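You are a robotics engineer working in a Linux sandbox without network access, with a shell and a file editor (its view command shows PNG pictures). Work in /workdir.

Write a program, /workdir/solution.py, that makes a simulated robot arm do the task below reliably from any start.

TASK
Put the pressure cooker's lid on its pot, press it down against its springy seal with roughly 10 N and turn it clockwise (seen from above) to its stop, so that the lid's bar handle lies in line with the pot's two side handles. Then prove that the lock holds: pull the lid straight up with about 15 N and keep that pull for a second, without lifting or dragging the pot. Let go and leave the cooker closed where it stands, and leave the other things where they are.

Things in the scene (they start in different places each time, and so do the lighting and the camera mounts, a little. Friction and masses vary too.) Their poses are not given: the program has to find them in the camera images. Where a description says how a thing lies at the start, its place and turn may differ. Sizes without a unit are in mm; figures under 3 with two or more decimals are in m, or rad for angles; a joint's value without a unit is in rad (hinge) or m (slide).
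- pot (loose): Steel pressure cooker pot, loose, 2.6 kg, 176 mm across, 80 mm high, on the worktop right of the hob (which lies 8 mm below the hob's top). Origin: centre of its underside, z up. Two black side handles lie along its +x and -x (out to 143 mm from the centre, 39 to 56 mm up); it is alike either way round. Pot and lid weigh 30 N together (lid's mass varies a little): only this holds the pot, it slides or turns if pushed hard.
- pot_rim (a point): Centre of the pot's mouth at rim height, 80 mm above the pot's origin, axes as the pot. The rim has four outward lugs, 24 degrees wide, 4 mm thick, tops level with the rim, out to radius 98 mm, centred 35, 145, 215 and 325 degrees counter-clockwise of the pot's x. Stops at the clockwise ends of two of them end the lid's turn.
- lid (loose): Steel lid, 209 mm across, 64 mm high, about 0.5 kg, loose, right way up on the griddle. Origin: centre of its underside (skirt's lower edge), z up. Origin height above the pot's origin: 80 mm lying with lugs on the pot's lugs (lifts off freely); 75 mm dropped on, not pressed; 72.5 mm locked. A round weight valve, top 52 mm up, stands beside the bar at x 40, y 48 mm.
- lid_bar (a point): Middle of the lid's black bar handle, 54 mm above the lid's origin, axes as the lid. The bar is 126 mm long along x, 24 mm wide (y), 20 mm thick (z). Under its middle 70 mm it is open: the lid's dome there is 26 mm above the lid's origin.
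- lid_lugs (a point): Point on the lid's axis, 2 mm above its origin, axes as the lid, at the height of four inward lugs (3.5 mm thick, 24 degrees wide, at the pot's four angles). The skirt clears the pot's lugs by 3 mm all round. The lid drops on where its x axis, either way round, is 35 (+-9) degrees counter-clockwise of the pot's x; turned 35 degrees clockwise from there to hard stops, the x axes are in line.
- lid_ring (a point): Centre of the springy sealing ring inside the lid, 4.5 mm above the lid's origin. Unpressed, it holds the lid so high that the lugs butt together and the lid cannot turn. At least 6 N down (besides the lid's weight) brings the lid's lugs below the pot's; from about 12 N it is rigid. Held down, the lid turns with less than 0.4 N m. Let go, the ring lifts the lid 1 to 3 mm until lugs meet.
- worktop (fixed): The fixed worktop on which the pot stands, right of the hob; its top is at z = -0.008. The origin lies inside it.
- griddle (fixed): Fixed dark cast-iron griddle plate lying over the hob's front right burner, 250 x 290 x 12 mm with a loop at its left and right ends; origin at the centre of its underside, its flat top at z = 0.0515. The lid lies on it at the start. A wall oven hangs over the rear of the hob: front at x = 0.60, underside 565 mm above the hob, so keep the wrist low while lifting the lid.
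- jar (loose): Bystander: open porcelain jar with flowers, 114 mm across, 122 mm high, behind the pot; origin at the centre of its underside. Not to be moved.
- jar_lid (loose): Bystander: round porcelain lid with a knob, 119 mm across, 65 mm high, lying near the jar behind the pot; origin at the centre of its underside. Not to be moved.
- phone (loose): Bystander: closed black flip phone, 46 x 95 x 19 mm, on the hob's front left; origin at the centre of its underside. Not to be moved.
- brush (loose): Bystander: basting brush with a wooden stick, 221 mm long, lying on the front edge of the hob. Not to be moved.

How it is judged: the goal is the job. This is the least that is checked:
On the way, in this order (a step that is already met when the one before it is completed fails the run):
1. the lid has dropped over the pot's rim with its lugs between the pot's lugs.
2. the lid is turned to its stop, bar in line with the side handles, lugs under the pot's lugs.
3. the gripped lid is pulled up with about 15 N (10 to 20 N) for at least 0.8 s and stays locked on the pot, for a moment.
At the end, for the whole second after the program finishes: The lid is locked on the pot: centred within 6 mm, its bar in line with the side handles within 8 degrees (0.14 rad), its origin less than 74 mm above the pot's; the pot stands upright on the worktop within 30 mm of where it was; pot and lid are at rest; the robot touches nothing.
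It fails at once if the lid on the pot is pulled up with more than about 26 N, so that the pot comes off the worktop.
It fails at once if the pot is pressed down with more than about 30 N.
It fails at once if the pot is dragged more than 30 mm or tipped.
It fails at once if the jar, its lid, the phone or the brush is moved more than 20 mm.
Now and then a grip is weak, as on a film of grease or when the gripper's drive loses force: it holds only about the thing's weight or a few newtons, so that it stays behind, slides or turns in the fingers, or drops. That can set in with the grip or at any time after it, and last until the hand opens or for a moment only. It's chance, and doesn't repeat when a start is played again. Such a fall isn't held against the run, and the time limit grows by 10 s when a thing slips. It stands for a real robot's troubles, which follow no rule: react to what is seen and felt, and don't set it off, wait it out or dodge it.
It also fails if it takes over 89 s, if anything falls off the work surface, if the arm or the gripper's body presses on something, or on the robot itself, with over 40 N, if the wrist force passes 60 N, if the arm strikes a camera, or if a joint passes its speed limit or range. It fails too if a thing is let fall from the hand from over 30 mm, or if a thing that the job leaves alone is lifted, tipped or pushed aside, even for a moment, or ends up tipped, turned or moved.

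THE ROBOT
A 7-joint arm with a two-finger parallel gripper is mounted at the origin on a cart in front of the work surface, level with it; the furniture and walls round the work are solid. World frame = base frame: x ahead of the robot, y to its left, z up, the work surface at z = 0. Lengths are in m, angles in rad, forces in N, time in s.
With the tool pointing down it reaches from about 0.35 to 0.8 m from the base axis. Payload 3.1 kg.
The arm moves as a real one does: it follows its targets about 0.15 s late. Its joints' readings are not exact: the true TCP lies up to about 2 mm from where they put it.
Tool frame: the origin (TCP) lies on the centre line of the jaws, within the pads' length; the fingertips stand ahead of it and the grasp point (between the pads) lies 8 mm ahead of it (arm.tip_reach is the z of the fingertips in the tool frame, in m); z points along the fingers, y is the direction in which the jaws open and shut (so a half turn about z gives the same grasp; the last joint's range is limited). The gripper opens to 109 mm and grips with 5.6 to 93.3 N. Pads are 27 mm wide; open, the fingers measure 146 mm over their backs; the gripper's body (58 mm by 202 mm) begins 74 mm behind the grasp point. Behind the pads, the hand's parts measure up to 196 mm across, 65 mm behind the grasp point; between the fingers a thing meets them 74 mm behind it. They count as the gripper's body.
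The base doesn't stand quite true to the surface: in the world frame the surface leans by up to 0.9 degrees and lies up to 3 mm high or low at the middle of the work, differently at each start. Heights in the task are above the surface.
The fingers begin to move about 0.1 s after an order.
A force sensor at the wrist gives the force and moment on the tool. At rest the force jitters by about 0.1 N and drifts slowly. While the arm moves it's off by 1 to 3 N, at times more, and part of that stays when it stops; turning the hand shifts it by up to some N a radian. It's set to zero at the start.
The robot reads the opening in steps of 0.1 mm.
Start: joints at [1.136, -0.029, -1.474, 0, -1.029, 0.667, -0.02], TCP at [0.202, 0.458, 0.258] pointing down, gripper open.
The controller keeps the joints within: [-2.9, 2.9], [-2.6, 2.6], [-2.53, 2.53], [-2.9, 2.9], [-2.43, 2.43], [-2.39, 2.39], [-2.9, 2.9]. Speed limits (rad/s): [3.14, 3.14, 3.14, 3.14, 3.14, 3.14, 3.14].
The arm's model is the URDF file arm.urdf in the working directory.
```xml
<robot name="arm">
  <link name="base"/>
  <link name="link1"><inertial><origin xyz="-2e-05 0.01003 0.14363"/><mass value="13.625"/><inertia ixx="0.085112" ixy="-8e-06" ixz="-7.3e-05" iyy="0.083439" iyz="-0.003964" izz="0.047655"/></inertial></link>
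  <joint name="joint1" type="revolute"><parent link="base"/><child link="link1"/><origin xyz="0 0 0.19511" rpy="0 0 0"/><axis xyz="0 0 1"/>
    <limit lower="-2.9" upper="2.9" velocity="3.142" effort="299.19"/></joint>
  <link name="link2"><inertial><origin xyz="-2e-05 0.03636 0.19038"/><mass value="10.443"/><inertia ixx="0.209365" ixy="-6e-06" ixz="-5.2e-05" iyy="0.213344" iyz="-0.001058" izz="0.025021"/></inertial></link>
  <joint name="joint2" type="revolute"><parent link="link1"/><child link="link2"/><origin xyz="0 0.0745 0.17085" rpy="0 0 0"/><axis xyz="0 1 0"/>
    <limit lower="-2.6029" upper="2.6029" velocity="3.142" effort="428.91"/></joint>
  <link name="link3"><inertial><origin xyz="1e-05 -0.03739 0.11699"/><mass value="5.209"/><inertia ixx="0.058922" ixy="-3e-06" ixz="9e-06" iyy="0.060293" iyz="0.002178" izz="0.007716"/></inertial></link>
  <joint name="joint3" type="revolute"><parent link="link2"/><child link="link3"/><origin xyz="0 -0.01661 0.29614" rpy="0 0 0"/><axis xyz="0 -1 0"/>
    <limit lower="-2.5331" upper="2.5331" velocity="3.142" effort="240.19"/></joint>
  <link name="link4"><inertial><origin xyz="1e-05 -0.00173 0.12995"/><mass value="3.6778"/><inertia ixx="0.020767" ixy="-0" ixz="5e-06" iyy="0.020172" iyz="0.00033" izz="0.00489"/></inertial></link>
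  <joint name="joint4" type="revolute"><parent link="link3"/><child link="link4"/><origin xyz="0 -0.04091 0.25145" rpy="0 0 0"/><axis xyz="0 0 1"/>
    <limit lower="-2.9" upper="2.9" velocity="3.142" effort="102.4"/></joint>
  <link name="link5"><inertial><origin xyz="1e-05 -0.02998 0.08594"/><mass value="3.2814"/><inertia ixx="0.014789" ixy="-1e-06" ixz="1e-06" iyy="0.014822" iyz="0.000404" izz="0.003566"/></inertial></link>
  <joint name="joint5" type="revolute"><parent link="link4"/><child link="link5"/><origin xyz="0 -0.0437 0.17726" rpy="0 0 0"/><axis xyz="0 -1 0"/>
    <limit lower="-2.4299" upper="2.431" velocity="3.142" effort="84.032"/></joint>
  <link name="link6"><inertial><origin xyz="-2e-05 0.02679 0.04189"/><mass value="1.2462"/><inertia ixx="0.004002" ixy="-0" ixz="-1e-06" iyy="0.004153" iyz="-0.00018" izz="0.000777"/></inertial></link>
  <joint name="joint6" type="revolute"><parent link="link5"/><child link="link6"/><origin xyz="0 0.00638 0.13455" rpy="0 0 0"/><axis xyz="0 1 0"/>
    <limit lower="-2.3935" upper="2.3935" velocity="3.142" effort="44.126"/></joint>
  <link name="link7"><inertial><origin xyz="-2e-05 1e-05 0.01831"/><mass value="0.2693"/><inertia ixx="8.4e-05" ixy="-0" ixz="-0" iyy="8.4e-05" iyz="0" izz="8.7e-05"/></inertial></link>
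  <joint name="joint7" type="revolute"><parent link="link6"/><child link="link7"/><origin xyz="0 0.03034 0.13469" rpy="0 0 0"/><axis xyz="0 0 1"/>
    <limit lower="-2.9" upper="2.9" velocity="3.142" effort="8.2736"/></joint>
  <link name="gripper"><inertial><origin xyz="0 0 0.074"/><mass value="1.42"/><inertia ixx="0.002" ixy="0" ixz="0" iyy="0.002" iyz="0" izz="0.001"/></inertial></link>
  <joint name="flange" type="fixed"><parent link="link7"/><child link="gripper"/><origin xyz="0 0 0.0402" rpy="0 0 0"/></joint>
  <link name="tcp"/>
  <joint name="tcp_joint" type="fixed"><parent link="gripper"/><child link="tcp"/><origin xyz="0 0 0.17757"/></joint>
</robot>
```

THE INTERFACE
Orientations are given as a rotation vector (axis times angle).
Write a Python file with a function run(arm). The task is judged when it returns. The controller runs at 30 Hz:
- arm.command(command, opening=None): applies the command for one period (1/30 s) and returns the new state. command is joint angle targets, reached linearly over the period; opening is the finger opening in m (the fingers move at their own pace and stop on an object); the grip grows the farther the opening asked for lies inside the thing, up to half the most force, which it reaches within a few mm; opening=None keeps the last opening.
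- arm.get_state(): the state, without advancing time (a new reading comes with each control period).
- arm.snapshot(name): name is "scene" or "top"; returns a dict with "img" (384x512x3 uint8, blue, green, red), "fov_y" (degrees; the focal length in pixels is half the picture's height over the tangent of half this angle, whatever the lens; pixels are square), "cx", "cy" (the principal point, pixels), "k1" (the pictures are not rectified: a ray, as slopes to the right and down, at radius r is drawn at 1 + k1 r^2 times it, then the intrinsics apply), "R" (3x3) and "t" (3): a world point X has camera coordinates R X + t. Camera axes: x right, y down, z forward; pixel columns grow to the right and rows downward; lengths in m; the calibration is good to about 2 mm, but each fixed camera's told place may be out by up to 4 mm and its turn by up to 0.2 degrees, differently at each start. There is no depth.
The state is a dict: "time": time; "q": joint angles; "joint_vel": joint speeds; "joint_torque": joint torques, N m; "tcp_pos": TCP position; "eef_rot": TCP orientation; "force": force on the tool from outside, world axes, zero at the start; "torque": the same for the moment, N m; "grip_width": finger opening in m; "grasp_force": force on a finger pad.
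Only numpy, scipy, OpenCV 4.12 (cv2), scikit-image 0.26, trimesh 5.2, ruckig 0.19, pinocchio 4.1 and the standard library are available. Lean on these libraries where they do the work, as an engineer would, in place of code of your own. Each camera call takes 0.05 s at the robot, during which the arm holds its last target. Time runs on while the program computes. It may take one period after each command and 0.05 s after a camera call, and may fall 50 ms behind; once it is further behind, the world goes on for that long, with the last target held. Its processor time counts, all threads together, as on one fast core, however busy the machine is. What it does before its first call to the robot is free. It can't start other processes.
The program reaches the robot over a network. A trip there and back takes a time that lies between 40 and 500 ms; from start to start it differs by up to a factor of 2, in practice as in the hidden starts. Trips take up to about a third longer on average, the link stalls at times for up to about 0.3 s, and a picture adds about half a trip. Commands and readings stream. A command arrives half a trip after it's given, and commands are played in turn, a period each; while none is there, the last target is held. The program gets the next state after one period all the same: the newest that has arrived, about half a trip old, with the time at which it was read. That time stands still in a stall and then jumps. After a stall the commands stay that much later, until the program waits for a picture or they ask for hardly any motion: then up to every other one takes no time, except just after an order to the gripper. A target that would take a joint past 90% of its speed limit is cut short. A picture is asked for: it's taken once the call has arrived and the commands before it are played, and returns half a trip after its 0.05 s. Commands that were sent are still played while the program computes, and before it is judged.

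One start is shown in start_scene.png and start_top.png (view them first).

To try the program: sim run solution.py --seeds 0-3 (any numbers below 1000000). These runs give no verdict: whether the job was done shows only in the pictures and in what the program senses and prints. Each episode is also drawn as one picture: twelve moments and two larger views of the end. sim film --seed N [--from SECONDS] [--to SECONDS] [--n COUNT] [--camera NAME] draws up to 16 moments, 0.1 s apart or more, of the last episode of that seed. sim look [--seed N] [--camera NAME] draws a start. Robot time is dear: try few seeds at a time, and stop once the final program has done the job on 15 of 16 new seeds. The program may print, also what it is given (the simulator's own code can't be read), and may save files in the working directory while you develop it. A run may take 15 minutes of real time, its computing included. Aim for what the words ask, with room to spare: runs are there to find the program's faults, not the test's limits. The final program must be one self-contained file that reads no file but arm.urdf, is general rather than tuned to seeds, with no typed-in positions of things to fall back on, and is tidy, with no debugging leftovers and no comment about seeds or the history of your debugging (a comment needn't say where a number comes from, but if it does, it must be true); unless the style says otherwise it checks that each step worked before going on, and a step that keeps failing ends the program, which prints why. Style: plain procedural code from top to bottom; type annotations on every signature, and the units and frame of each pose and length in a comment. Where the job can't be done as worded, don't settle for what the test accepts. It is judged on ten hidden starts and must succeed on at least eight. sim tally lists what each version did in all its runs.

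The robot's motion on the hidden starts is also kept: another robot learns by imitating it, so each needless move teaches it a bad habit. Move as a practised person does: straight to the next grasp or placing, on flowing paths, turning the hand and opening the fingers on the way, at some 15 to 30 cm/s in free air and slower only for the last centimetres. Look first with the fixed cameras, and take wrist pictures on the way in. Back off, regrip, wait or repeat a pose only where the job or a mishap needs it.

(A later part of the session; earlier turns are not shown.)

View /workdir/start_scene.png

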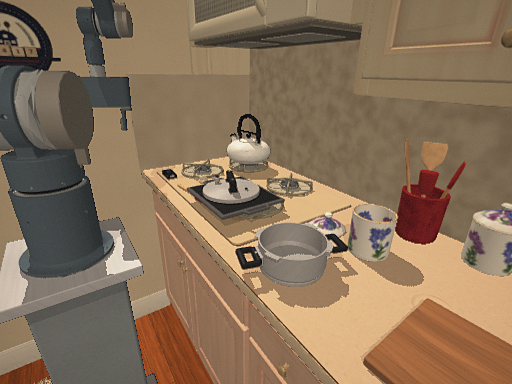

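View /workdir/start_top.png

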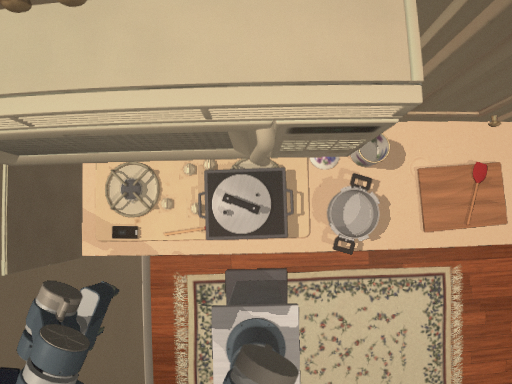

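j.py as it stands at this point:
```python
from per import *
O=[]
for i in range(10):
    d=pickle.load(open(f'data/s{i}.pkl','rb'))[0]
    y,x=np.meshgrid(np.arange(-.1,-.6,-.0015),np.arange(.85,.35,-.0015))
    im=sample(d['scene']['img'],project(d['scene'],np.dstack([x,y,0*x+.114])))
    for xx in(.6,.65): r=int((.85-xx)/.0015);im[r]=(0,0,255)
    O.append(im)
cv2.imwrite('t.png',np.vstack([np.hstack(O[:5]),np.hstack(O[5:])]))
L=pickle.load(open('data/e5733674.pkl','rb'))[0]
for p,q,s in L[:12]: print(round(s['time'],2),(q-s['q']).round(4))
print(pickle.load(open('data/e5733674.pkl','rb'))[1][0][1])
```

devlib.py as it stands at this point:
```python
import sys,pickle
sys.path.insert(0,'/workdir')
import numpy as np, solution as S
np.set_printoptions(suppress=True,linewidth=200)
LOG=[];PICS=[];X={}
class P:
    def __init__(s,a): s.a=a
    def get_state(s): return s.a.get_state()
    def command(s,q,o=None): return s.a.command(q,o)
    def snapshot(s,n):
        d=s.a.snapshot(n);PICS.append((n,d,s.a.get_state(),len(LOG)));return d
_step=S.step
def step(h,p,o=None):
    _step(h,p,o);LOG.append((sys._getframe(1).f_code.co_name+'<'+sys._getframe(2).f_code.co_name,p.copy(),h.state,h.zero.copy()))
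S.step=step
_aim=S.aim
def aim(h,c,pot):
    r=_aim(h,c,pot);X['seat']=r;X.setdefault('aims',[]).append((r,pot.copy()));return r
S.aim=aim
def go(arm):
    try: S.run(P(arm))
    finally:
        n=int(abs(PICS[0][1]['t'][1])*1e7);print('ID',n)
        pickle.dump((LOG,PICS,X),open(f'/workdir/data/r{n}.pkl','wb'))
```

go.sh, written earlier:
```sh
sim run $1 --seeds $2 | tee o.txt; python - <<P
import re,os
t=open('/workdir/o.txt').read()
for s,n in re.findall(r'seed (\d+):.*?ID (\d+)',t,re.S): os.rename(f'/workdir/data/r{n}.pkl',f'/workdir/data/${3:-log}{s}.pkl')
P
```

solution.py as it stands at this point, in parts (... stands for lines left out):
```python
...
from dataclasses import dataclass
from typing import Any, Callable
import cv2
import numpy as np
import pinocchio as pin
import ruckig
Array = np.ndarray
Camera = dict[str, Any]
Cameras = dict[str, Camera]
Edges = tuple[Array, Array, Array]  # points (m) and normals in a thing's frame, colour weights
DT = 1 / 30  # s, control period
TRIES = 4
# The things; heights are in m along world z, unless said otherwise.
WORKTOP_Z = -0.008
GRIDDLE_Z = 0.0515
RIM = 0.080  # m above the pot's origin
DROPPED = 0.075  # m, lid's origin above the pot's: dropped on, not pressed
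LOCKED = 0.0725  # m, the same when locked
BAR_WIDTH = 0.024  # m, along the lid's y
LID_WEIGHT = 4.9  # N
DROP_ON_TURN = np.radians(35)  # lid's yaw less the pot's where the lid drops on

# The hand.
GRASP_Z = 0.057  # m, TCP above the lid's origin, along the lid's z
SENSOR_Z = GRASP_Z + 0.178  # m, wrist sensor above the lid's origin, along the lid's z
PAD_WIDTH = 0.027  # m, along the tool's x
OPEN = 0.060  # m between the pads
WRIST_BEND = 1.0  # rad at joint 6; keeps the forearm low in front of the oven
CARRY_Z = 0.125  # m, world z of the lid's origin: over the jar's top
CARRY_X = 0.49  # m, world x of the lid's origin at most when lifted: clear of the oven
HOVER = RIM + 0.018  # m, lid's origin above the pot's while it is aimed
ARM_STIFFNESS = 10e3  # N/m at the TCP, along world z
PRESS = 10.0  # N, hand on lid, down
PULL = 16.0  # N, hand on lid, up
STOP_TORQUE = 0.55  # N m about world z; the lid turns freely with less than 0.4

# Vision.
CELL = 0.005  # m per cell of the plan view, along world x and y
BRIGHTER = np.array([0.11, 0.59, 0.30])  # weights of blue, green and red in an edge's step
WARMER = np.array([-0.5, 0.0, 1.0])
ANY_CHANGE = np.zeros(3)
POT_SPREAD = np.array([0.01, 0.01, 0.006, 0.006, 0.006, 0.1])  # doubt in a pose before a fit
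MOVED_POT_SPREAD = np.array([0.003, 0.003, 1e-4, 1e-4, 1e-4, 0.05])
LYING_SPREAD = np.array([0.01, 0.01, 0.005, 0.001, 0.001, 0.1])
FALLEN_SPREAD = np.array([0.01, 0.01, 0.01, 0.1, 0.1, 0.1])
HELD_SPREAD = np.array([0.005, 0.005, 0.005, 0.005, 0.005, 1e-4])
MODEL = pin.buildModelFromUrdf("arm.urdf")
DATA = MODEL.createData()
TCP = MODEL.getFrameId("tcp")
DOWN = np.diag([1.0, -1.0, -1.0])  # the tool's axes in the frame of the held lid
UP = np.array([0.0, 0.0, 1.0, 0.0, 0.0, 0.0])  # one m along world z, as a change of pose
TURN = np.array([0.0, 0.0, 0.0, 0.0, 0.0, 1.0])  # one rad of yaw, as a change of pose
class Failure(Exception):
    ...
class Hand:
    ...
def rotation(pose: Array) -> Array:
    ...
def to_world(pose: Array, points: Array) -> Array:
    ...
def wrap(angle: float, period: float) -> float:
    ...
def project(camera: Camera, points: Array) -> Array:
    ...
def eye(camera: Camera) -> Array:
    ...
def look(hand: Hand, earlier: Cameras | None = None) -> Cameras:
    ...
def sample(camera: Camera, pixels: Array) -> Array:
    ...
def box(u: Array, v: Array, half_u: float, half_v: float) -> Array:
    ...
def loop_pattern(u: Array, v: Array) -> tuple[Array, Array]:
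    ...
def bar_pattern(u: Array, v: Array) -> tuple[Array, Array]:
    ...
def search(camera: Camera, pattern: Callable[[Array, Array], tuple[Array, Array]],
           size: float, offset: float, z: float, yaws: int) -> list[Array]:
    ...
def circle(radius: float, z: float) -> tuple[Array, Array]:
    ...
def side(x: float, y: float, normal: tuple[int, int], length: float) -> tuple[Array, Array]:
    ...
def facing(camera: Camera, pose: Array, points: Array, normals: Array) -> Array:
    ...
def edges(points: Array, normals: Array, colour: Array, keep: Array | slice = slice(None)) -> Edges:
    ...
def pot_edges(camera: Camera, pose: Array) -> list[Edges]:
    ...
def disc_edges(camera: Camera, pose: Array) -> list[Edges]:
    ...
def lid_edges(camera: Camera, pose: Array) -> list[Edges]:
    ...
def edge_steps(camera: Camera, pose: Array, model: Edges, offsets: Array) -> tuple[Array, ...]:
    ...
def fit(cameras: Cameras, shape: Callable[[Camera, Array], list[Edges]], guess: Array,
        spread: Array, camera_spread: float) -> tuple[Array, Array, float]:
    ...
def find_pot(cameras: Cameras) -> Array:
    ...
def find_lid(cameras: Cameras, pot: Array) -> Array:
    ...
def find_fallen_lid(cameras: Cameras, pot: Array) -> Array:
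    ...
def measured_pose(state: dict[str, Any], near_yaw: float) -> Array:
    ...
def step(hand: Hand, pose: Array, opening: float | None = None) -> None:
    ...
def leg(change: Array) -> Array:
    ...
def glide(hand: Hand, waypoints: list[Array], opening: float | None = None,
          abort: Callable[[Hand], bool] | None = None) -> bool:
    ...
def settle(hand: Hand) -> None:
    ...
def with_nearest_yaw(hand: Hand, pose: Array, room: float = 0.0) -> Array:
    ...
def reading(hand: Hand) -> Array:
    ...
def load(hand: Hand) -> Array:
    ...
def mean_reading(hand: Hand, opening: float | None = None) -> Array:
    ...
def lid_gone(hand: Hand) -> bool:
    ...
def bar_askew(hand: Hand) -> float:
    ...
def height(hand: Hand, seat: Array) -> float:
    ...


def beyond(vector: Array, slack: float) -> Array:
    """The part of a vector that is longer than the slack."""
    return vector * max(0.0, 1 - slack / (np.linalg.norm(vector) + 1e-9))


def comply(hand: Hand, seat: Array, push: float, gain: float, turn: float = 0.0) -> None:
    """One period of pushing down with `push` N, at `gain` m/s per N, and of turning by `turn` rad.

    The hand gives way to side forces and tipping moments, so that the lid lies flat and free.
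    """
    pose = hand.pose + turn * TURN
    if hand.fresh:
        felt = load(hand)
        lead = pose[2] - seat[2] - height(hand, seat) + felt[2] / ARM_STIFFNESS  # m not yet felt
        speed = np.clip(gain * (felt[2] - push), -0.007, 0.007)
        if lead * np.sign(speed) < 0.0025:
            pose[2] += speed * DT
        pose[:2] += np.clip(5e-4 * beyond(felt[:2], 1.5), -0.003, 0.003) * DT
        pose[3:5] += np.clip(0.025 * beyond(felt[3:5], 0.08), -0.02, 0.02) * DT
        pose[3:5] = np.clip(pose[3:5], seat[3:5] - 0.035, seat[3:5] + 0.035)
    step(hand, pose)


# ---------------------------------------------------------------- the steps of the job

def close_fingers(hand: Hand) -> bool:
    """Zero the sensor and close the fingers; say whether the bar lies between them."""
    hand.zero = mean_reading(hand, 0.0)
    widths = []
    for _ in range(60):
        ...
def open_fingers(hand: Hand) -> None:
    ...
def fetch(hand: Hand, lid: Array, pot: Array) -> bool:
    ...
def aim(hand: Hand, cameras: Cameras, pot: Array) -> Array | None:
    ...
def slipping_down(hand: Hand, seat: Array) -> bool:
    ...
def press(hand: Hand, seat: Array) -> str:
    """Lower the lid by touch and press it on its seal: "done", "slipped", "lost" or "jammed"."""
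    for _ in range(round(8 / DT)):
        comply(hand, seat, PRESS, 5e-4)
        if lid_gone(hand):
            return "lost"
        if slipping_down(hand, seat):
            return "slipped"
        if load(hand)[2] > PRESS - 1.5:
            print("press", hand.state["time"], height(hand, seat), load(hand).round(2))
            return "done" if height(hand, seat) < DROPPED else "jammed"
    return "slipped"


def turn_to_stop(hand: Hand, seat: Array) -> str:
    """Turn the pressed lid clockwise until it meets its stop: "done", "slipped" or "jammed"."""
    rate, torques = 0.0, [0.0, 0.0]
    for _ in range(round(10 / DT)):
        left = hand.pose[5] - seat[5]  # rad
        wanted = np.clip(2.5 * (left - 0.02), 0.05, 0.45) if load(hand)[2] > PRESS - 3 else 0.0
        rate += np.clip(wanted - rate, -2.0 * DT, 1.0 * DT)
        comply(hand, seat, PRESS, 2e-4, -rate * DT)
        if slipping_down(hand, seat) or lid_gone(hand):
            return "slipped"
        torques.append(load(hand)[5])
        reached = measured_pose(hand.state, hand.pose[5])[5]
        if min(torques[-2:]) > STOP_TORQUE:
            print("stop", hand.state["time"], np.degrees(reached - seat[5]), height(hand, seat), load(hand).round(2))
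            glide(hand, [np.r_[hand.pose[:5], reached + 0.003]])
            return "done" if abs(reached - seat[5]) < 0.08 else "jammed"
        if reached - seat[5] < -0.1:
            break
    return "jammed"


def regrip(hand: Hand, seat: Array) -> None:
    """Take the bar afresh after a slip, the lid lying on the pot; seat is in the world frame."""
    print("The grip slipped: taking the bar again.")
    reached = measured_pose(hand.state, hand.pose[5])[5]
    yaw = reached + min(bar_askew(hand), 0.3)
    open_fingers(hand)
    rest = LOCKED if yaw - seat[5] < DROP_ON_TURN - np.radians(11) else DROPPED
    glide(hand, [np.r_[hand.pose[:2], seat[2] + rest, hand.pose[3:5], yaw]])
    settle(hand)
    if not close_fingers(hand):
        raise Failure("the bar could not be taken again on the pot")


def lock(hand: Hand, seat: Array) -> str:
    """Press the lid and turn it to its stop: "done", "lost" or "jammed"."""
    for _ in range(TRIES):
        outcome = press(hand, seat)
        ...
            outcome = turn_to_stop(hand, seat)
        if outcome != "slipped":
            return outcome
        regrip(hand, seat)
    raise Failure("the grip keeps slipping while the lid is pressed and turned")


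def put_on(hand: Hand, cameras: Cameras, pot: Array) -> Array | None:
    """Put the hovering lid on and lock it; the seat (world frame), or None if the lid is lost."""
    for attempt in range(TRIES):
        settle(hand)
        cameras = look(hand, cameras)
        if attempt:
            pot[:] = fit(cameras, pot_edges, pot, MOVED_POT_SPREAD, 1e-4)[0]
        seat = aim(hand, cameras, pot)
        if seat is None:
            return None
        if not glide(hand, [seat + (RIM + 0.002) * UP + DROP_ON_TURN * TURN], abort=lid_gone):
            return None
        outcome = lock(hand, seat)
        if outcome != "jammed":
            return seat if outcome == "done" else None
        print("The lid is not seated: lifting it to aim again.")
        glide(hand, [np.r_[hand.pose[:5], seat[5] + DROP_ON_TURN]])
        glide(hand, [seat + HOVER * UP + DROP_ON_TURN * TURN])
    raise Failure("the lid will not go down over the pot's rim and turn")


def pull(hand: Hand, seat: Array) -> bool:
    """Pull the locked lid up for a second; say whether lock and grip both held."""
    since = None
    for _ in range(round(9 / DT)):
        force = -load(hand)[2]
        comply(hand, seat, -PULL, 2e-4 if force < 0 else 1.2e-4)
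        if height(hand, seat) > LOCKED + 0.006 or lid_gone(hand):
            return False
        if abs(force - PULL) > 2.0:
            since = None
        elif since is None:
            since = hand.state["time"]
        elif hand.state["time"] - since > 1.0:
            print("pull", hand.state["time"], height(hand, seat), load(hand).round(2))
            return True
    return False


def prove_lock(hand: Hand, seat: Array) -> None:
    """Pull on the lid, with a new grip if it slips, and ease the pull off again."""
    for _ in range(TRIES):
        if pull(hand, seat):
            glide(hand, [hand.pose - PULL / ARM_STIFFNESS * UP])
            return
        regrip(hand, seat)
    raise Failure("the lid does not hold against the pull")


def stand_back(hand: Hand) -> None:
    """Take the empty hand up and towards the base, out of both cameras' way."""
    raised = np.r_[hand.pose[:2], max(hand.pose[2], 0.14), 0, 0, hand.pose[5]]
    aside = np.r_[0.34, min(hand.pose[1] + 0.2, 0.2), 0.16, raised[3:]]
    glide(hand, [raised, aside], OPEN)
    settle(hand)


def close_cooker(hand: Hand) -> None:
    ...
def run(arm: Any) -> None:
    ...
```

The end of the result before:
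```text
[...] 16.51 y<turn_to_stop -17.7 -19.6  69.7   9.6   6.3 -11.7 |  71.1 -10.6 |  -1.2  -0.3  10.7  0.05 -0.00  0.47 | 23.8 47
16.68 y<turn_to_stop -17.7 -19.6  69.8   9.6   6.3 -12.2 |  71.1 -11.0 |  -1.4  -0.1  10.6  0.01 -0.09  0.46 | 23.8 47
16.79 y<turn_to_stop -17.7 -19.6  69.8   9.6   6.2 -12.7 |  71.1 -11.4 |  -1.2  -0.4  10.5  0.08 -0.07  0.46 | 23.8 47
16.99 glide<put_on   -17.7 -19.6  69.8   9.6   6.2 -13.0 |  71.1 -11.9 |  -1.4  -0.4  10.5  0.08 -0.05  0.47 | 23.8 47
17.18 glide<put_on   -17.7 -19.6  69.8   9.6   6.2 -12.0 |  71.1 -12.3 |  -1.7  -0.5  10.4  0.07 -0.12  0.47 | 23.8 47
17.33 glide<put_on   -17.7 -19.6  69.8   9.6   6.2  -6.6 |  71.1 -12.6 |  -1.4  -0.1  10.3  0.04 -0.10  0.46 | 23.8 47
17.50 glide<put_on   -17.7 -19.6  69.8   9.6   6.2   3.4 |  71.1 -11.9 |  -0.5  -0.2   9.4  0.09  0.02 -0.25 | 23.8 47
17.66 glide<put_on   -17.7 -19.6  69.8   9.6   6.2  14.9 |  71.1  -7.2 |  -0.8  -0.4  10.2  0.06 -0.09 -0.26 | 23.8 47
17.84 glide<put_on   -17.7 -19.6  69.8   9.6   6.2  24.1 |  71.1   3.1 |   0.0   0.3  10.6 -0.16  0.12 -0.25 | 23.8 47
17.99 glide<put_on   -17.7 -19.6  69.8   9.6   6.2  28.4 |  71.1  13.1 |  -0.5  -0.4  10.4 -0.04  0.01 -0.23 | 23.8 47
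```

```bash
cd /workdir; cat > j.py <<'E'
import pickle,numpy as np,pinocchio as pin,solution as S,base
np.set_printoptions(suppress=True,linewidth=220)
L,P,X=pickle.load(open('data/log0.pkl','rb'));seat=X['seat']
f=lambda v,w:' '.join(w%x for x in v)
Q=[];q=np.array(L[0][2]['q']);pp=S.measured_pose(L[0][2],L[0][1][5])
for n,p,s,z in L:
    b=q[5]+(1-q[5])*np.linalg.norm(p[:3]-pp[:3])/.2;pp=p
    q=base.ik(np.r_[S.to_world(p,np.array([0,0,S.GRASP_Z])),p[3:]],q,b);Q.append(q)
for i,(n,p,s,z) in enumerate(L):
    t=s['time']
    if (9.8<t<12 and i%6==0) or (15.3<t<18.3 and i%3==0) or (24.5<t<25.9 and i%2==0) or (26<t<30 and i%4==0):
        g=pin.computeGeneralizedGravity(S.MODEL,S.DATA,s['q']);m=S.measured_pose(s,p[5])
        print('%.2f %.1f %.1f'%(t,(L[i-8][1][2]-seat[2])*1e3,(m[2]-seat[2])*1e3),'F%6.1f'%(s['force'][2]-z[2]),'e',f((Q[i-8]-s['q'])[[1,2,4,5]]*1e3,'%6.2f'),'tau',f((s['joint_torque']-g)[[1,2,4,5]],'%6.1f'),'%.1f'%(s['grip_width']*1e3))
print(pin.computeFrameJacobian(S.MODEL,S.DATA,s['q'],S.TCP,pin.LOCAL_WORLD_ALIGNED)[2].round(2))
E
python j.py
```

```text
9.93 78.7 78.7 F  -5.0 e   0.00   0.09   0.01   0.18 tau    3.6   -0.6    1.9   -0.3 23.8
10.11 77.3 77.7 F  -4.7 e   0.22  -0.47   0.48   0.23 tau    4.2   -0.9    1.8   -0.2 23.8
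10.32 76.2 76.1 F  -5.0 e  -0.05   0.06   0.00   0.22 tau    3.8   -0.6    1.8   -0.1 23.8
10.52 75.0 75.5 F  -1.6 e   0.34  -0.49  -0.21   0.01 tau    5.8   -2.1    1.6   -0.0 23.8
10.70 73.6 74.6 F   0.9 e   0.74  -1.05   0.17  -0.20 tau    7.1   -2.9    1.5   -0.1 23.8
10.91 72.6 73.7 F   3.2 e   0.74  -0.98  -0.01  -0.33 tau    9.1   -4.3    1.4   -0.2 23.8
11.12 71.8 72.7 F   5.3 e   0.67  -0.88  -0.17  -0.38 tau   10.1   -5.4    1.2   -0.4 23.8
11.30 71.1 72.2 F   6.5 e   0.81  -1.11   0.01  -0.59 tau   11.1   -6.0    1.2   -0.4 23.8
11.51 70.6 71.9 F   7.1 e   0.88  -1.24   0.02  -0.76 tau   11.6   -6.3    1.3   -0.4 23.8
11.72 70.3 71.6 F   8.0 e   0.93  -1.22  -0.16  -0.86 tau   11.1   -6.5    1.3   -0.4 23.8
11.93 70.0 71.3 F   8.7 e   0.85  -1.36  -0.24  -0.88 tau   10.0   -6.8    1.3   -0.4 23.8
15.32 69.4 71.0 F  10.1 e   1.59  -0.29  -3.68  -0.05 tau   13.9   -1.7   -2.2   -0.4 23.8
15.41 69.4 71.0 F  10.3 e   1.57  -0.30  -3.70  -0.05 tau   13.9   -1.7   -2.1   -0.4 23.8
15.51 69.4 71.0 F  10.1 e   1.57  -0.30  -3.70  -0.05 tau   13.9   -1.7   -2.2   -0.4 23.8
15.62 69.4 70.9 F   9.9 e   1.54  -0.27  -3.71   0.01 tau   13.8   -1.7   -2.2   -0.4 23.8
15.72 69.4 70.9 F   9.8 e   1.49  -0.28  -3.76   0.13 tau   13.1   -1.1   -2.3   -0.4 23.8
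15.81 69.7 71.0 F   9.3 e   1.24  -0.11  -4.01   0.30 tau   11.5   -1.3   -2.3   -0.4 23.8
15.92 70.2 71.3 F   8.5 e   0.93  -0.02  -4.16   0.44 tau   10.1   -1.4   -2.3   -0.4 23.8
16.01 70.7 71.6 F   8.1 e   0.68   0.19  -4.42   0.59 tau    8.6   -1.2   -2.3   -0.4 23.8
16.10 71.3 71.8 F   7.5 e   0.34   0.31  -4.62   0.75 tau    6.8   -1.1   -2.4   -0.4 23.8
16.23 71.8 72.1 F   6.7 e  -0.05   0.20  -4.47   0.98 tau    4.4   -0.9   -2.5   -0.3 23.8
16.32 72.2 72.3 F   6.3 e  -0.41   0.35  -4.57   1.32 tau    2.7   -0.7   -2.5   -0.2 23.8
16.40 72.7 72.4 F   5.9 e  -0.74   0.55  -4.80   1.48 tau    1.2   -0.6   -2.5   -0.1 23.8
16.52 73.2 72.5 F   4.0 e  -1.20   0.70  -4.67   2.14 tau   -1.4    0.2   -2.8    0.2 23.8
16.62 73.6 72.5 F   2.3 e  -1.62   0.86  -4.08   2.72 tau   -5.4    0.4   -3.0    0.7 23.8
16.71 74.1 72.5 F  -0.5 e  -1.82   1.24  -3.29   3.24 tau   -5.9    1.3   -3.1    1.4 23.8
16.82 74.3 72.5 F  -5.7 e  -1.77   1.44  -1.67   3.91 tau   -8.6    3.4   -3.1    2.5 23.8
16.93 74.7 72.6 F  -9.0 e  -1.82   1.95  -1.13   4.18 tau  -10.6    4.4   -3.0    2.9 23.8
17.02 75.0 72.6 F  -9.8 e  -2.06   2.00  -0.28   3.53 tau  -12.5    3.7   -2.4    2.9 23.8
17.12 75.1 72.6 F -12.4 e  -2.27   1.78   0.68   2.31 tau  -13.7    5.5   -1.8    2.8 23.8
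17.23 75.2 72.6 F -15.2 e  -1.84   2.28   1.55   0.12 tau  -15.5    8.5   -0.8    2.2 23.8
17.32 75.3 72.6 F -17.9 e  -1.71   2.47   2.14   0.10 tau  -17.4   11.2    0.7    2.3 23.8
17.40 75.4 72.7 F -19.7 e  -1.59   2.50   3.01  -0.31 tau  -19.1   11.6    2.0    2.2 23.8
17.51 75.4 72.7 F -23.6 e  -1.85   2.11   3.45  -1.49 tau  -21.7   11.8    2.9    1.6 23.8
17.62 75.4 72.7 F -27.7 e  -2.07   1.78   3.41  -1.96 tau  -24.9   11.6    3.8    1.2 23.8
17.73 75.3 72.9 F -30.8 e  -1.97   1.53   3.04  -2.50 tau  -27.8   11.8    4.5    0.6 23.8
17.82 75.3 73.1 F -31.2 e  -1.83   1.26   2.94  -2.89 tau  -28.4   13.3    5.0   -0.0 23.8
17.93 75.2 73.9 F -30.8 e  -1.10   0.64   1.72  -2.69 tau  -27.0   13.1    4.7   -0.8 23.8
18.02 75.0 74.7 F -30.3 e  -0.29  -0.05   0.78  -1.66 tau  -25.6   12.1    4.5   -0.6 23.8
18.11 74.8 74.9 F -30.2 e   0.01  -0.22   0.34  -0.76 tau  -26.2   12.0    4.4   -0.5 23.8
18.22 74.6 74.6 F -30.7 e   0.02   0.01   0.55  -0.82 tau  -26.1   12.8    4.6   -0.6 23.8
24.57 74.6 74.6 F -30.7 e  -0.06  -0.08   0.02  -0.05 tau  -15.1   20.1    2.3    0.7 23.8
24.64 74.6 74.6 F -30.6 e  -0.06  -0.08   0.02  -0.05 tau  -15.1   20.1    2.3    0.7 23.8
24.73 74.6 74.6 F -30.6 e  -0.06  -0.07   0.02  -0.05 tau  -15.1   20.1    2.3    0.7 23.8
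24.77 74.6 76.1 F  -3.6 e   0.70  -1.68  -0.84  -1.42 tau  -15.1   17.1    2.3   -0.0 26.1
24.85 74.6 83.7 F   1.9 e   5.40  -9.21  -4.27  -0.30 tau    1.0   -4.8   -0.3    0.2 37.9
24.92 74.6 85.0 F   0.7 e   5.93 -10.88  -4.69  -0.68 tau    3.0   -3.7   -0.2    0.2 50.6
24.98 74.6 83.5 F  -1.3 e   4.85  -9.55  -3.97  -1.07 tau   -1.4   -0.9   -0.3    0.2 57.3
25.02 74.6 83.1 F  -1.4 e   4.58  -9.30  -3.94  -1.02 tau   -1.4   -0.2   -0.2    0.2 58.9
25.12 74.6 84.9 F   0.5 e   5.86 -10.71  -4.68  -0.63 tau   -1.2   -0.9   -0.1    0.2 59.9
25.17 74.5 84.4 F   0.1 e   5.67 -10.48  -4.08  -0.90 tau    0.1   -2.4    0.4    0.2 60.0
25.23 73.8 83.3 F  -0.5 e   5.51 -10.24  -2.45  -0.85 tau    8.4   -4.8    0.8    0.1 60.0
25.32 72.9 81.9 F   0.8 e   5.94  -9.00  -1.17  -0.75 tau   12.3   -5.7    0.9   -0.1 60.0
25.38 72.5 78.8 F  -0.2 e   4.33  -6.23  -0.58  -0.82 tau    8.5   -3.3    1.0   -0.2 60.0
25.46 72.5 75.4 F  -1.0 e   2.04  -2.88  -0.34  -0.91 tau    3.3   -0.3    1.1   -0.4 60.0
25.52 72.5 74.1 F  -0.7 e   1.06  -1.65  -0.40  -0.89 tau    3.2   -1.0    1.0   -0.5 60.0
25.57 72.5 73.8 F  -0.3 e   0.73  -1.33  -0.52  -0.81 tau    4.9   -2.2    0.9   -0.6 60.0
25.64 72.5 73.6 F   0.0 e   0.63  -1.21  -0.58  -0.80 tau    7.0   -3.4    0.7   -0.8 60.0
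25.71 72.5 73.5 F   0.2 e   0.56  -1.01  -0.57  -0.71 tau    7.5   -3.5    0.6   -0.8 60.0
25.78 72.5 73.2 F   0.2 e   0.39  -0.68  -0.58  -0.36 tau    7.2   -3.3    0.3   -0.7 60.0
25.78 72.5 73.2 F   0.0 e   0.39  -0.68  -0.58  -0.36 tau    7.2   -3.3    0.3   -0.7 60.0
25.78 72.5 73.2 F   0.0 e   0.39  -0.68  -0.58  -0.36 tau    7.2   -3.3    0.3   -0.7 60.0
26.04 72.5 72.7 F   0.1 e   0.06  -0.14  -0.57  -0.12 tau    7.1   -3.3   -0.4   -0.7 28.2
26.18 72.5 72.7 F   0.3 e   0.07  -0.12  -0.58  -0.12 tau    7.3   -3.4   -0.8   -0.8 23.8
26.32 72.5 72.7 F   0.4 e   0.07  -0.11  -0.59  -0.12 tau    7.5   -3.5   -1.1   -0.8 23.8
26.46 72.6 72.7 F   0.7 e   0.03   0.08  -0.74  -0.02 tau    7.5   -3.5   -1.2   -0.8 23.8
26.59 72.9 72.7 F   0.8 e  -0.14   0.52  -0.94   0.46 tau    6.5   -1.7   -1.4   -0.6 23.8
26.71 73.4 72.7 F   0.6 e  -0.35   1.17  -1.40   0.95 tau    5.0    1.1   -1.7   -0.3 23.8
26.86 73.8 72.7 F  -1.0 e  -0.72   1.53  -1.47   1.61 tau    2.1    2.9   -2.1    0.2 23.8
26.92 74.3 72.7 F  -2.6 e  -1.04   2.07  -2.03   1.90 tau    0.5    3.4   -2.2    0.4 23.8
26.92 74.7 72.7 F  -2.6 e  -1.00   3.07  -3.06   1.90 tau    0.5    3.4   -2.2    0.4 23.8
27.23 74.8 72.7 F  -9.4 e  -1.33   2.49  -0.89   2.65 tau   -3.8    6.1   -2.1    1.4 23.8
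27.38 74.8 72.7 F -12.5 e  -1.65   1.90  -0.03   2.79 tau   -8.9    7.5   -1.9    2.4 23.8
27.52 74.9 72.7 F -15.1 e  -1.39   2.23   0.56   1.46 tau  -11.0    9.7   -1.3    2.4 23.8
27.65 75.0 72.8 F -18.9 e  -1.35   2.26   1.27   0.16 tau  -13.0   11.8   -0.6    2.1 23.8
27.77 75.1 72.8 F -20.7 e  -1.61   1.88   1.89  -0.31 tau  -19.9   12.8    0.9    2.0 23.8
27.92 75.0 72.8 F -24.5 e  -2.18   0.81   3.35  -0.94 tau  -23.5    8.3    3.2    1.6 23.8
28.06 75.0 72.9 F -28.6 e  -2.01   0.77   3.13  -1.93 tau  -26.0   11.1    4.1    1.0 23.8
28.19 74.9 73.0 F -30.8 e  -1.55   1.10   2.62  -2.43 tau  -27.6   12.6    4.8    0.2 23.8
28.31 74.7 73.3 F -31.1 e  -1.34   0.48   2.33  -2.58 tau  -27.4   13.6    4.9   -0.5 23.8
28.42 74.5 74.1 F -30.2 e  -0.56  -0.15   1.40  -2.12 tau  -26.1   12.8    4.7   -0.8 23.8
28.42 74.3 74.1 F -30.2 e  -0.57  -0.76   2.10  -2.12 tau  -26.1   12.8    4.7   -0.8 23.8
28.69 74.1 74.0 F -30.9 e  -0.10   0.09   0.52  -0.80 tau  -27.1   13.0    4.8   -0.8 23.8
28.83 74.1 73.8 F -31.1 e  -0.12   0.29   0.52  -0.85 tau  -27.6   13.5    5.0   -1.0 23.8
28.99 74.1 74.1 F -30.6 e  -0.00   0.22  -0.30   0.34 tau  -27.2   14.4    4.5   -0.6 23.8
29.12 74.1 74.0 F -30.7 e   0.08   0.49  -0.21   0.04 tau  -26.5   15.5    4.3   -0.6 23.8
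29.26 74.1 73.9 F -30.9 e   0.12   0.57  -0.32   0.15 tau  -25.8   17.0    4.1   -0.6 23.8
29.38 74.1 74.1 F -30.7 e   0.27   0.61  -0.53   0.29 tau  -24.0   18.7    3.6   -0.5 23.8
29.51 74.1 73.9 F -31.0 e   0.41   1.07  -0.57   0.02 tau  -22.5   20.7    3.1   -0.4 23.8
29.65 74.1 74.2 F -31.4 e   0.50   0.73  -0.74   0.14 tau  -20.5   20.5    2.6   -0.4 23.8
29.78 74.1 74.6 F -30.7 e   0.65   0.13  -0.92   0.26 tau  -18.1   19.8    2.1   -0.3 23.8
29.92 74.1 74.6 F -31.0 e   0.65   0.04  -0.29   0.13 tau  -15.7   20.1    2.4   -0.3 23.8
[-0.   -0.67  0.53 -0.    0.11  0.    0.  ]
```

```bash
cd /workdir; python - <<'E'
s=open('solution.py').read()
def cut(a,b,new):
    global s
    i=s.index(a);j=s.index(b,i);s=s[:i]+new+s[j:]
s=s.replace("ARM_STIFFNESS = 10e3  # N/m at the TCP, along world z\n","")
s=s.replace("STOP_TORQUE = 0.55  # N m about world z; the lid turns freely with less than 0.4\n","")
cut('def comply(','# ---------------------------------------------------------------- the steps','''def push_down(hand: Hand, seat: Array, gain: float, turn: float = 0.0) -> None:
    """One period of pressing, at `gain` m/s per N that is lacking, and turning by `turn` rad.

    The hand gives way to side forces and tipping moments, so that the lid lies flat and free.
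    """
    pose = hand.pose + turn * TURN
    if hand.fresh:
        felt = load(hand)
        speed = np.clip(gain * (felt[2] - PRESS), -0.012, 0.012)  # m/s
        lowest = seat[2] + height(hand, seat) - 0.0045  # m; bounds the force despite the delay
        pose[2] = max(pose[2] + speed * DT, min(pose[2], lowest))
        pose[:2] += np.clip(5e-4 * beyond(felt[:2], 2.0), -0.003, 0.003) * DT
        pose[3:5] += np.clip(0.025 * beyond(felt[3:5], 0.1), -0.02, 0.02) * DT
        pose[3:5] = np.clip(pose[3:5], seat[3:5] - 0.03, seat[3:5] + 0.03)
    step(hand, pose)


def pull_up(hand: Hand, anchor: Array, force: float) -> None:
    """One period of pulling up with `force` N, otherwise keeping to a pose (world frame).

    The arm's servo builds up its pull for as long as the target lies above the hand, so the
    target leads the measured height only by as much as force is lacking.
    """
    lead = np.clip(1.2e-4 * (force + load(hand)[2]), -0.002, 0.0013)  # m
    target = anchor.copy()
    target[2] = measured_pose(hand.state, anchor[5])[2] + lead
    most = np.array([0.002, 0.002, 0.01, 0.01, 0.01, 0.02]) * DT
    step(hand, hand.pose + np.clip(target - hand.pose, -most, most))


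''')
s=s.replace("comply(hand, seat, PRESS, 5e-4)","push_down(hand, seat, 8e-4)")
cut('def turn_to_stop','def regrip','''def turn_to_stop(hand: Hand, seat: Array) -> str:
    """Turn the pressed lid clockwise until it meets its stop: "done", "slipped" or "jammed".

    The pot turns along under little more torque than the lid needs, so the stop is felt as
    a rise over the torque of free turning, and the last degrees are taken slowly.
    """
    start, rate, torques = hand.pose[5], 0.0, []
    for _ in range(round(10 / DT)):
        to_go = hand.pose[5] - seat[5]  # rad
        wanted = np.clip(3.5 * (to_go - 0.015), 0.04, 0.5) if load(hand)[2] > PRESS - 3 else 0.0
        rate += np.clip(wanted - rate, -2.0 * DT, 1.2 * DT)
        push_down(hand, seat, 4e-4, -rate * DT)
        if slipping_down(hand, seat) or lid_gone(hand):
            return "slipped"
        reached = measured_pose(hand.state, hand.pose[5])[5]
        left = reached - seat[5]  # rad
        if left < -STOP_WINDOW:
            break
        if hand.fresh and start - reached > 0.02:
            torques.append(load(hand)[5])
        if len(torques) < 3:
            continue
        free = min(np.median(torques), FREE_TORQUE)
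        if min(torques[-3:]) > free + (0.09 if left < STOP_WINDOW / 2 else 0.18):
            print("stop", hand.state["time"], np.degrees(left).round(2), height(hand, seat), round(free, 2), load(hand).round(2))
            if left < STOP_WINDOW:
                return "done"
            seat[5] -= reached - hand.pose[5]  # the pot is taken along until the hand halts
            break
    return "jammed"


''')
s=s.replace("LID_WEIGHT = 4.9  # N\n","LID_WEIGHT = 4.9  # N\nFREE_TORQUE = 0.4  # N m about world z; the pressed lid turns with less\nSTOP_WINDOW = 0.12  # rad of yaw either side of the pot's x within which the stop must be met\n")
cut('def put_on','def stand_back','''def put_on(hand: Hand, cameras: Cameras, pot: Array) -> Array | None:
    """Put the hovering lid on and lock it; the seat (world frame), or None if the lid is lost."""
    pot = pot.copy()
    for _ in range(TRIES):
        settle(hand)
        seat = aim(hand, look(hand, cameras), pot)
        if seat is None:
            return None
        if not glide(hand, [seat + (RIM + 0.001) * UP + DROP_ON_TURN * TURN], abort=lid_gone):
            return None
        outcome = lock(hand, seat)
        if outcome != "jammed":
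            return seat if outcome == "done" else None
        print("The lid is not seated: lifting it to aim again.")
        contact = np.array([-load(hand)[4], load(hand)[3]])  # towards the side that is caught
        pot[:2] += 0.003 * contact / max(np.linalg.norm(contact), 0.3)
        pot[5] = seat[5]
        glide(hand, [np.r_[hand.pose[:5], seat[5] + DROP_ON_TURN]])
        glide(hand, [seat + HOVER * UP + DROP_ON_TURN * TURN])
    raise Failure("the lid will not go down over the pot's rim and turn")


def pull(hand: Hand, seat: Array) -> bool:
    """Pull the locked lid up for a second and ease off; say whether lock and grip both held."""
    anchor = np.r_[measured_pose(hand.state, hand.pose[5])[:5], hand.pose[5] + 0.005]
    since, held = np.inf, False  # s, when the force came within its band
    for _ in range(round(8 / DT)):
        pull_up(hand, anchor, PULL)
        if height(hand, seat) > LOCKED + 0.006 or lid_gone(hand):
            break
        since = min(since, hand.state["time"]) if abs(load(hand)[2] + PULL) < 2.0 else np.inf
        held = hand.state["time"] - since >= 1.0
        if held:
            print("pull", hand.state["time"], height(hand, seat), load(hand).round(2))
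            break
    for _ in range(round(3 / DT)):
        if load(hand)[2] > -6.0:
            break
        pull_up(hand, anchor, 0.0)
    return held


def prove_lock(hand: Hand, seat: Array) -> None:
    """Pull on the lid, with a new grip if it slips; seat is in the world frame."""
    for _ in range(TRIES):
        if pull(hand, seat):
            return
        regrip(hand, seat)
    raise Failure("the lid does not hold against the pull")


''')
open('solution.py','w').write(s)
E
cat > probe.py <<'E'
import sys
sys.path.insert(0,'/workdir')
import devlib, solution as S, numpy as np
_lock=S.lock
def lock(h,seat):
    c=seat+.077*S.UP+S.DROP_ON_TURN*S.TURN
    S.glide(h,[c]);S.settle(h);out=[]
    for d in([1,0],[-1,0],[0,1],[0,-1]):
        d=np.array(d,float);z=S.mean_reading(h);z=S.mean_reading(h);n=0
        for i in range(110):
            S.step(h,h.pose+np.r_[d*.003/30,0,0,0,0])
            n=n+1 if (S.reading(h)-z)[:2]@d<-1.5 else 0
            if n>1: break
        out.append(((S.measured_pose(h.state,c[5])-c)[:2]@d*1e3).round(1))
        S.glide(h,[c]);S.settle(h)
    print('walls',out,'centre',round((out[0]-out[1])/2,1),round((out[2]-out[3])/2,1))
    return _lock(h,seat)
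S.lock=lock
def run(arm): devlib.go(arm)
E
bash go.sh probe.py 0-3 pr
```

```text
seed 0: ran (31.89 s, 0.19 s of it while the program computed)
  peaks (forces smoothed over 0.04 s; joint_speed as a share of its limit): {'wrist_N': 16.05, 'joint_speed': 0.21}
  printed:
    aim [ 1.2  0.3 -5.8 -0.3  2.9 -0. ] 0.47115384615384615
    walls [np.float64(4.3), np.float64(2.0), np.float64(2.4), np.float64(4.4)] centre 1.2 -1.0
    press 21.3833 0.0717304779586703 [-2.25  1.81  8.55 -0.09 -0.15  0.03]
    stop 24.3833 0.14 0.07120951449800748 0.29 [-1.52 -1.69  9.98  0.16  0.06  0.56]
    pull 28.2917 0.07283249934648765 [  1.14  -2.04 -15.59  -0.02   0.01  -0.04]
    The lid is locked and has held the pull. [-1.01 -1.03  0.56  0.23 -0.23  0.01]
    ID 5935111
seed 1: ran (30.18 s, 0.18 s of it while the program computed)
  peaks (forces smoothed over 0.04 s; joint_speed as a share of its limit): {'wrist_N': 16.26, 'joint_speed': 0.33}
  printed:
    aim [-1.1  1.2 -2.3  5.3 -2.1 -0. ] 0.5072463768115942
    walls [np.float64(4.7), np.float64(1.6), np.float64(3.9), np.float64(2.0)] centre 1.6 1.0
    press 19.7667 0.07071430168824729 [-2.33 -0.43  8.84  0.06  0.16 -0.  ]
    stop 22.2583 0.67 0.0703875931968649 0.23 [-0.01  0.24  9.95 -0.03  0.15  0.39]
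    pull 26.525 0.07203565585717948 [ -4.17   0.39 -14.85   0.09   0.08  -0.01]
    The lid is locked and has held the pull. [-1.03 -0.27  1.48  0.06 -0.22  0.  ]
    ID 5627053
seed 2: ran (33.78 s, 0.19 s of it while the program computed)
  peaks (forces smoothed over 0.04 s; joint_speed as a share of its limit): {'wrist_N': 18.08, 'joint_speed': 0.21}
  printed:
    aim [-1.   1.4 -0.7  0.2 -3.   0. ] 0.587378640776699
    walls [np.float64(3.3), np.float64(2.9), np.float64(2.4), np.float64(4.3)] centre 0.2 -1.0
    press 21.5333 0.0722051209450415 [-1.63  0.15  8.83  0.31  0.21  0.01]
    stop 24.075 0.8 0.07177437188310942 0.24 [-1.39 -0.45 10.34  0.07  0.    0.44]
    pull 29.875 0.07340389618672635 [ -2.22   2.39 -15.7    0.01   0.04   0.01]
    The lid is locked and has held the pull. [ 0.3  -0.45  0.97  0.09  0.09  0.01]
    ID 5769826
seed 3: ran (35.21 s, 0.21 s of it while the program computed)
  peaks (forces smoothed over 0.04 s; joint_speed as a share of its limit): {'wrist_N': 17.32, 'joint_speed': 0.32}
  printed:
    aim [ 1.8 -0.5  1.5 -5.4 -3.1  0. ] 0.4230769230769231
    walls [np.float64(3.0), np.float64(3.3), np.float64(2.5), np.float64(3.4)] centre -0.1 -0.4
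    press 20.825 0.07151549417881921 [-2.71 -1.    8.71  0.23 -0.13 -0.02]
    stop 23.6833 0.01 0.07104966214810336 0.26 [-0.81 -0.58  9.86  0.09  0.02  0.4 ]
    pull 31.5 0.07280595185590846 [ -2.33   2.23 -15.65   0.04  -0.03   0.06]
    The lid is locked and has held the pull. [ 1.03 -0.64  1.2   0.13  0.24  0.01]
    ID 5733674
seed 0 drawn, picture: /workdir/pics/film_19_0.png
seed 1 drawn, picture: /workdir/pics/film_19_1.png
seed 2 drawn, picture: /workdir/pics/film_19_2.png
seed 3 drawn, picture: /workdir/pics/film_19_3.png
4 run
```

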